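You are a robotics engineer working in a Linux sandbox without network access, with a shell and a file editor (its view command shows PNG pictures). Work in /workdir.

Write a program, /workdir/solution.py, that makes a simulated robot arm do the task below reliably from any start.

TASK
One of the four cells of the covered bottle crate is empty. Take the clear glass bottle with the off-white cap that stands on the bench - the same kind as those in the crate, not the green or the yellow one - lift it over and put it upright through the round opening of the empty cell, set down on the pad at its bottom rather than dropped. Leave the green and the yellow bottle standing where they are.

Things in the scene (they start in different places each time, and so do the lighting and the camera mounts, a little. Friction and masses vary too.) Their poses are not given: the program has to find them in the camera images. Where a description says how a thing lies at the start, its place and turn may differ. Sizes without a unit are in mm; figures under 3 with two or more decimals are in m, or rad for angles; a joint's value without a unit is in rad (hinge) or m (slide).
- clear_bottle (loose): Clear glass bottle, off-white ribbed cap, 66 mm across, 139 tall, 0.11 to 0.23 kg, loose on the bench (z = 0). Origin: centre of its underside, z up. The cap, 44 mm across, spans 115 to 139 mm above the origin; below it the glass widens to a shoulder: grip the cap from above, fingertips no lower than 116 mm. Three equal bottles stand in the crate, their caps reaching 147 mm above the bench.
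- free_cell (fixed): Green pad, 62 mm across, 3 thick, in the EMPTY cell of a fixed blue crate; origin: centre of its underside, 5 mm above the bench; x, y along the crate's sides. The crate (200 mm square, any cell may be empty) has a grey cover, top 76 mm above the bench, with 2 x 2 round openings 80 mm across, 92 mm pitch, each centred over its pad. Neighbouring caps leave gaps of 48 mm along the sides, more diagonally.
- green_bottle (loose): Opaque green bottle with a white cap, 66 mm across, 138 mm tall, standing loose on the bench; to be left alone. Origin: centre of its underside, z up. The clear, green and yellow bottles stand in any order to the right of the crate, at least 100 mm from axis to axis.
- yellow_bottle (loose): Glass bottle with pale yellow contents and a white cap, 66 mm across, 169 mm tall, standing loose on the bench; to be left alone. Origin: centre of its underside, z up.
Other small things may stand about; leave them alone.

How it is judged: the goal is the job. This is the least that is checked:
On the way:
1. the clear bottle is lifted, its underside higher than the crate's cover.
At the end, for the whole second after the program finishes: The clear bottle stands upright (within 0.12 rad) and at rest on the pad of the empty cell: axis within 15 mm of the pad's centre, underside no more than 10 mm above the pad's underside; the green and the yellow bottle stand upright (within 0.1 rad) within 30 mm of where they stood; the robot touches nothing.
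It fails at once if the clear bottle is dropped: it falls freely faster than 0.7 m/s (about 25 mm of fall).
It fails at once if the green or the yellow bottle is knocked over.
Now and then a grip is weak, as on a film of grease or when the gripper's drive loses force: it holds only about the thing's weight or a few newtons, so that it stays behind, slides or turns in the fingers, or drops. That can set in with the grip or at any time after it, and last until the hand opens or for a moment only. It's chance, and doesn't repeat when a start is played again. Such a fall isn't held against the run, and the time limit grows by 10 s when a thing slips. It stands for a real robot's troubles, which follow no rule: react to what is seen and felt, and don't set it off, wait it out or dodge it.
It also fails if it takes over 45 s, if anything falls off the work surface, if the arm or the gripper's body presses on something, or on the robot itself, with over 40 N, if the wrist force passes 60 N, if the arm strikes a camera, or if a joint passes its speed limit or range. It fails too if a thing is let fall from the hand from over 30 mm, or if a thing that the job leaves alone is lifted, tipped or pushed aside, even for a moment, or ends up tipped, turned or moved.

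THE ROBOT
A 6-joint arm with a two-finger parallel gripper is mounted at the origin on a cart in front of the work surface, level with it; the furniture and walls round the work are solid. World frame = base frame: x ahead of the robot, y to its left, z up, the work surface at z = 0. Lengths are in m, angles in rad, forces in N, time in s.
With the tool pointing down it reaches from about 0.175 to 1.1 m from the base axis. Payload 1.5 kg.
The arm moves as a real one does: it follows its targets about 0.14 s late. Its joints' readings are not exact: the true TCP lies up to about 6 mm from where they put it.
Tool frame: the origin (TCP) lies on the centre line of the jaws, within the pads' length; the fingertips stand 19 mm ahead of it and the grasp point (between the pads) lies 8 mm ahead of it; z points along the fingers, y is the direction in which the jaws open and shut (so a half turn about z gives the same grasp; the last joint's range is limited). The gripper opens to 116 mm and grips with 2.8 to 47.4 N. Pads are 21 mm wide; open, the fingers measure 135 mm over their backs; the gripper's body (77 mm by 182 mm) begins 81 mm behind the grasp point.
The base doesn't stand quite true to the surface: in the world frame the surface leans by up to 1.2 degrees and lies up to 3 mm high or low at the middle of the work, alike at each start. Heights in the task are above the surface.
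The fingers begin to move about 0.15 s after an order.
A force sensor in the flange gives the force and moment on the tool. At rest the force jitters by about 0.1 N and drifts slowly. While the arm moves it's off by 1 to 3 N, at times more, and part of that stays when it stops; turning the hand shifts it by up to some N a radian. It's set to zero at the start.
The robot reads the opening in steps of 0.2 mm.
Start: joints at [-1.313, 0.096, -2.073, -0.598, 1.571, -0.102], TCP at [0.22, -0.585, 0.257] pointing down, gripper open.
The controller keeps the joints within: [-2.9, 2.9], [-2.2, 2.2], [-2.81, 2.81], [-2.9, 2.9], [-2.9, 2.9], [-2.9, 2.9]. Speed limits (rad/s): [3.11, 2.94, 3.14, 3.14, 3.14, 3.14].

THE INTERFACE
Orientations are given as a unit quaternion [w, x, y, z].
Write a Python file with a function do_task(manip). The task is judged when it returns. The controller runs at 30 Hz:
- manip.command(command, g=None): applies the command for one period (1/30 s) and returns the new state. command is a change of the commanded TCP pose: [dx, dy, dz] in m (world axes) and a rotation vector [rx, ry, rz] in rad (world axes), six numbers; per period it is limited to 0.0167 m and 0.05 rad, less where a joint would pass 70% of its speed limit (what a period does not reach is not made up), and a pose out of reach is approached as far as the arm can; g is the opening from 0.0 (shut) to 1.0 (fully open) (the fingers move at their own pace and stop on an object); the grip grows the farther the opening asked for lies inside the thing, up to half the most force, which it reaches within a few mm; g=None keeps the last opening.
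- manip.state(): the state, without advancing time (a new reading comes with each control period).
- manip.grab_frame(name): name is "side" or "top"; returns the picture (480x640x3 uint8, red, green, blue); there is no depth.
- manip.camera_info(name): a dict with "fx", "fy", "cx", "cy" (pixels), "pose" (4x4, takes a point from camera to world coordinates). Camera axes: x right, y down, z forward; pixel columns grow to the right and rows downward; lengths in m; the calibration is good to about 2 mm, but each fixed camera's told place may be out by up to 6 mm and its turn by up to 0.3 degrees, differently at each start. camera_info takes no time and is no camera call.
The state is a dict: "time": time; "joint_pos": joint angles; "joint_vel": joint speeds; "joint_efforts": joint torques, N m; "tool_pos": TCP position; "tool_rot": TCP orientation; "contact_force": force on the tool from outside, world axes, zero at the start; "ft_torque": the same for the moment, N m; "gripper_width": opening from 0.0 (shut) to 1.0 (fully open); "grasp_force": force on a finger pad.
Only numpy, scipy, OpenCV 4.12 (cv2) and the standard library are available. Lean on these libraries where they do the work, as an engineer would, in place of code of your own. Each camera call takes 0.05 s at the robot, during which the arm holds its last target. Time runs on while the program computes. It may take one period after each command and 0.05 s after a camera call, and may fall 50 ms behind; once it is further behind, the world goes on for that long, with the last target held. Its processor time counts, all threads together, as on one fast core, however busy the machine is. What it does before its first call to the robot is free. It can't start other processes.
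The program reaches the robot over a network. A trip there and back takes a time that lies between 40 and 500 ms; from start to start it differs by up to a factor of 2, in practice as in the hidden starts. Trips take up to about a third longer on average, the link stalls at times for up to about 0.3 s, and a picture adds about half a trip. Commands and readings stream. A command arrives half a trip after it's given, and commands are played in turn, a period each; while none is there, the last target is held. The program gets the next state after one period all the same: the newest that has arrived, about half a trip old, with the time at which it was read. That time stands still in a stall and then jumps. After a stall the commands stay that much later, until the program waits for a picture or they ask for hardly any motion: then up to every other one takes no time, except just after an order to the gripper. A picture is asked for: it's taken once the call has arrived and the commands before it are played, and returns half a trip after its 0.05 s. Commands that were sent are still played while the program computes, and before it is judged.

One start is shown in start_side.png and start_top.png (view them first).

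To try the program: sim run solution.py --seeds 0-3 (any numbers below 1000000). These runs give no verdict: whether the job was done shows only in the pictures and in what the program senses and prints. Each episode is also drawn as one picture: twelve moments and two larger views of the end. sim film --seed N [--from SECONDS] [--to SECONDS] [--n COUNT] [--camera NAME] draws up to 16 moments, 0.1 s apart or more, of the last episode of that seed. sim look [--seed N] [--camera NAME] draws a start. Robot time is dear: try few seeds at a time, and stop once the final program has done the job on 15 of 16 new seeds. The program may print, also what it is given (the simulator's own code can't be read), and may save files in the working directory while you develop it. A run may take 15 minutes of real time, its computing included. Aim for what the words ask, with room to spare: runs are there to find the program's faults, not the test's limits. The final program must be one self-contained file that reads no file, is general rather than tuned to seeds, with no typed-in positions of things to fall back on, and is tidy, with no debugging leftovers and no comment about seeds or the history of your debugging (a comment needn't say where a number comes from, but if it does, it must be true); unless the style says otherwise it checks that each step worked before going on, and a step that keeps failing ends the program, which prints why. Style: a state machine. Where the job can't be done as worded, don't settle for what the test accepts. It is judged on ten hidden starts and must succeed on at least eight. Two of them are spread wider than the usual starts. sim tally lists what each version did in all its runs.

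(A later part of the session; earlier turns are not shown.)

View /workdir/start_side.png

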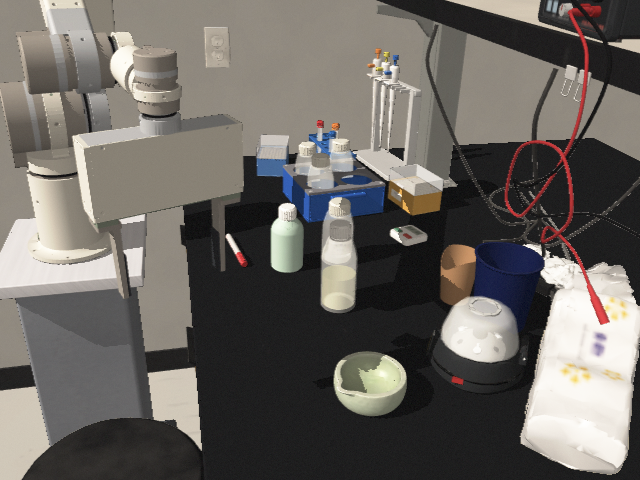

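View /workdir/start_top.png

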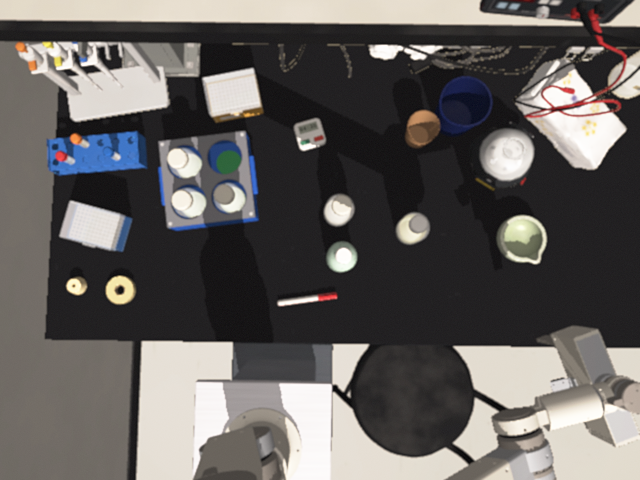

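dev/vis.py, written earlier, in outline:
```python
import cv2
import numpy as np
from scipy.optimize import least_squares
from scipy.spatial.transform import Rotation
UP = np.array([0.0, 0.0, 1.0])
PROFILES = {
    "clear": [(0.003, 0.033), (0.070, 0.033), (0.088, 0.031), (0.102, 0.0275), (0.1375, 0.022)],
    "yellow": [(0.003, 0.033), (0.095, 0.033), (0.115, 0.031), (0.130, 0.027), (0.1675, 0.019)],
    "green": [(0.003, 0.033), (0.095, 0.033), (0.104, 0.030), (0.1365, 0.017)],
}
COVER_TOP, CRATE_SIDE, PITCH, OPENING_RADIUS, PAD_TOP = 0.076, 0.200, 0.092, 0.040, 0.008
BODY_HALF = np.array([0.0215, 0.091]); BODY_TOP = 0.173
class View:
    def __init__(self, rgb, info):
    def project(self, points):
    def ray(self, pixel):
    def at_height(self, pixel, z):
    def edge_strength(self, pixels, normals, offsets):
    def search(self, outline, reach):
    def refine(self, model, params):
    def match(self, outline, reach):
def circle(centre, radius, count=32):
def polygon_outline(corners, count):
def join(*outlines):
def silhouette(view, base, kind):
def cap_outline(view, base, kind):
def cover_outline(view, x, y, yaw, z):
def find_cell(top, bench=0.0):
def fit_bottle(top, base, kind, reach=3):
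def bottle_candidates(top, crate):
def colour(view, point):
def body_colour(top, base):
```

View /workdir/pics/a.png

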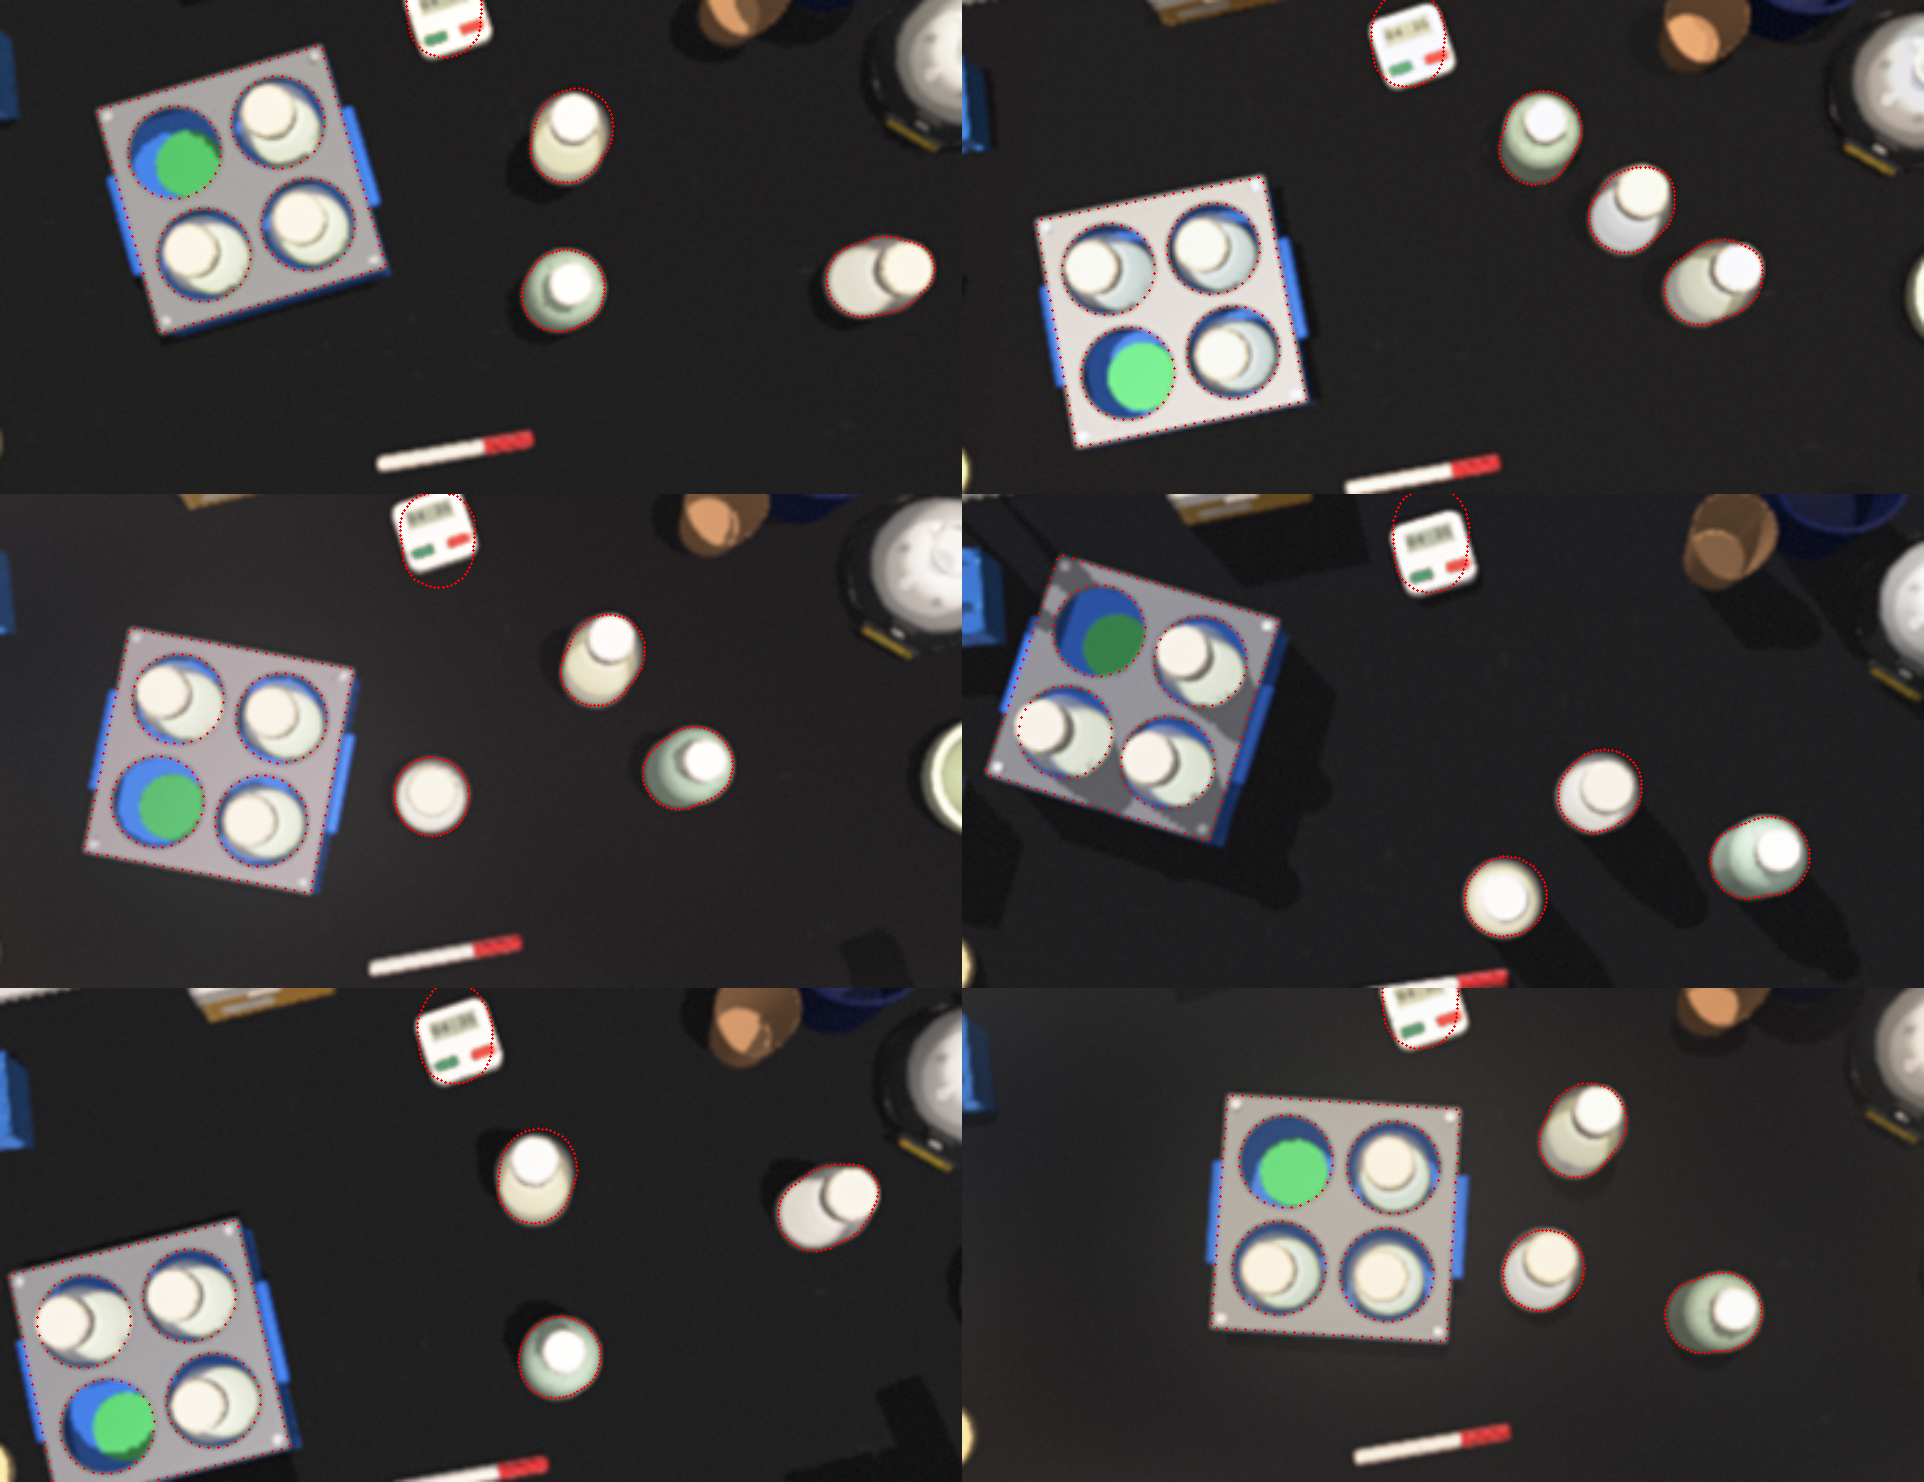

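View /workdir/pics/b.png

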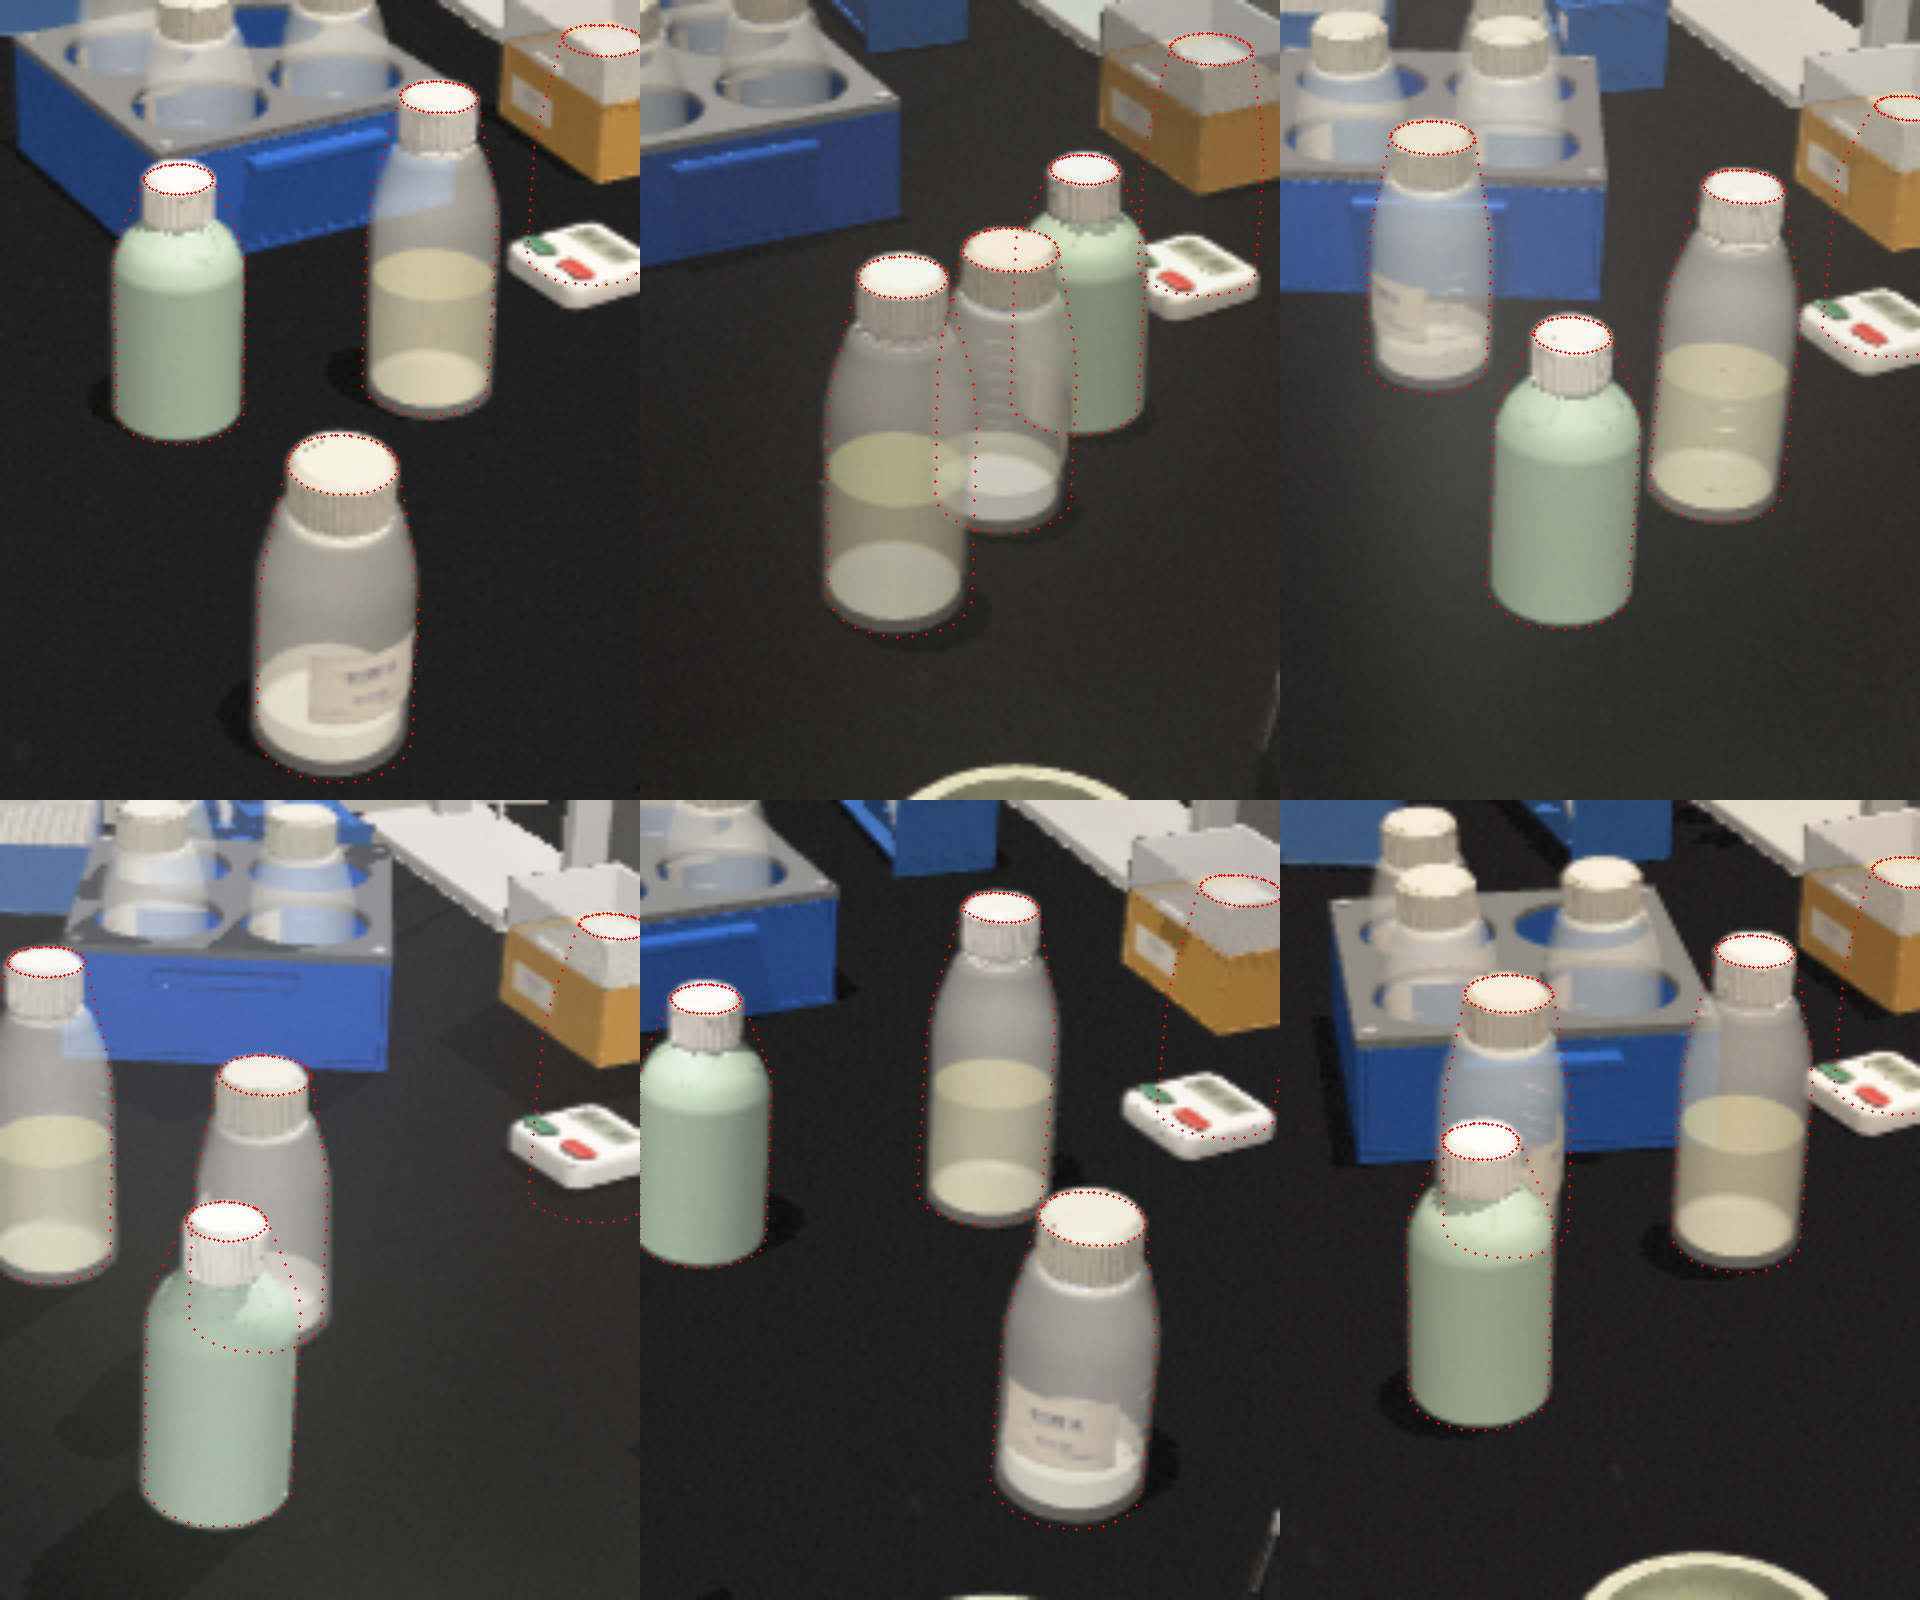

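```bash
cd /workdir; cat > dev/t2.py <<'E'
import sys,pickle,glob; sys.path.insert(0,'dev')
from vis import *
np.set_printoptions(precision=2,suppress=True,linewidth=200)
G=pickle.load(open(sorted(glob.glob('g/*.pkl'))[0],'rb'))
def pose(d):
    q=d['s']['tool_rot'];return d['s']['tool_pos'],Rotation.from_quat([*q[1:],q[0]])
def face(v,P,Q,hx,hy,z): return polygon_outline(v.project(P+Q.apply([[-hx,-hy,-z],[hx,-hy,-z],[hx,hy,-z],[-hx,hy,-z]])),120)
o=[]
for n in('top','side'):
  for d in G[:4]+G[5:]:
    v=View(d[n],d[n+'_info']);P,Q=pose(d)
    sh,s=v.match(face(v,P,Q,.0215,.091,.173),10)
    def mod(p):
        a,b=face(v,P,Q,p[2],p[3],.173);return a+p[:2],b
    p,s2=v.refine(mod,np.r_[sh,.0215,.091])
    print(n,sh,round(s,2),p[:2],p[2:]*1000,round(s2,2))
    if n=='side' and d is not G[5]:
        k=7;c=v.project(P+Q.apply([0,0,-.085])).astype(int)-[70,70] 
        if d is G[0]: k=4;c=v.project(P+Q.apply([0,0,-.085])).astype(int)-[122,122]
        im=cv2.warpAffine(d[n][...,::-1],np.array([[k,0,-c[0]*k],[0,k,-c[1]*k]],float),(980,980),flags=cv2.INTER_CUBIC)
        w=d['s']['gripper_width']*.058
        pts=[[x,y,z] for x in(-.0215,.0215) for y in(-.091,.091) for z in(-.173,-.087)]+[[x,y,z] for x in(-.0105,.0105) for y in(-w,w,-w-.007,w+.007) for z in(.019,-.03)]
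        for q in (v.project(P+Q.apply(pts))+sh-c)*k: cv2.circle(im,tuple(q.round().astype(int).tolist()),2,(0,0,255),-1)
        o.append(im)
cv2.imwrite('pics/a.png',np.vstack([np.hstack(o[:2]),np.hstack(o[2:4])]))
E
python3 dev/t2.py
```

View /workdir/pics/a.png

```text
top [-0.65 -1.53] 0.38 [ 0.06 -1.86] [22.85 90.93] 0.44
top [-0.04 -2.2 ] 0.45 [-0.69 -1.7 ] [22.78 92.17] 0.71
top [-0.15 -3.13] 0.44 [-0.31 -2.38] [22.97 91.89] 0.73
top [-1.41 -1.95] 0.52 [-0.81 -2.33] [22.77 92.48] 0.77
top [-1.04 -2.86] 0.48 [-0.78 -3.4 ] [22.81 91.85] 0.72
side [ 0.92 -0.35] 0.75 [ 0.65 -0.43] [22.83 90.43] 0.76
side [-0.38  0.36] 0.63 [-0.37  0.36] [21.02 90.1 ] 0.62
side [-0.09 -0.13] 0.71 [-0.53 -0.18] [23.03 90.94] 0.7
side [-0.24  0.26] 0.68 [-0.78 -0.18] [21.64 94.68] 0.69
side [-0.17 -0.15] 0.64 [-0.19 -0.25] [22.11 93.85] 0.64
```

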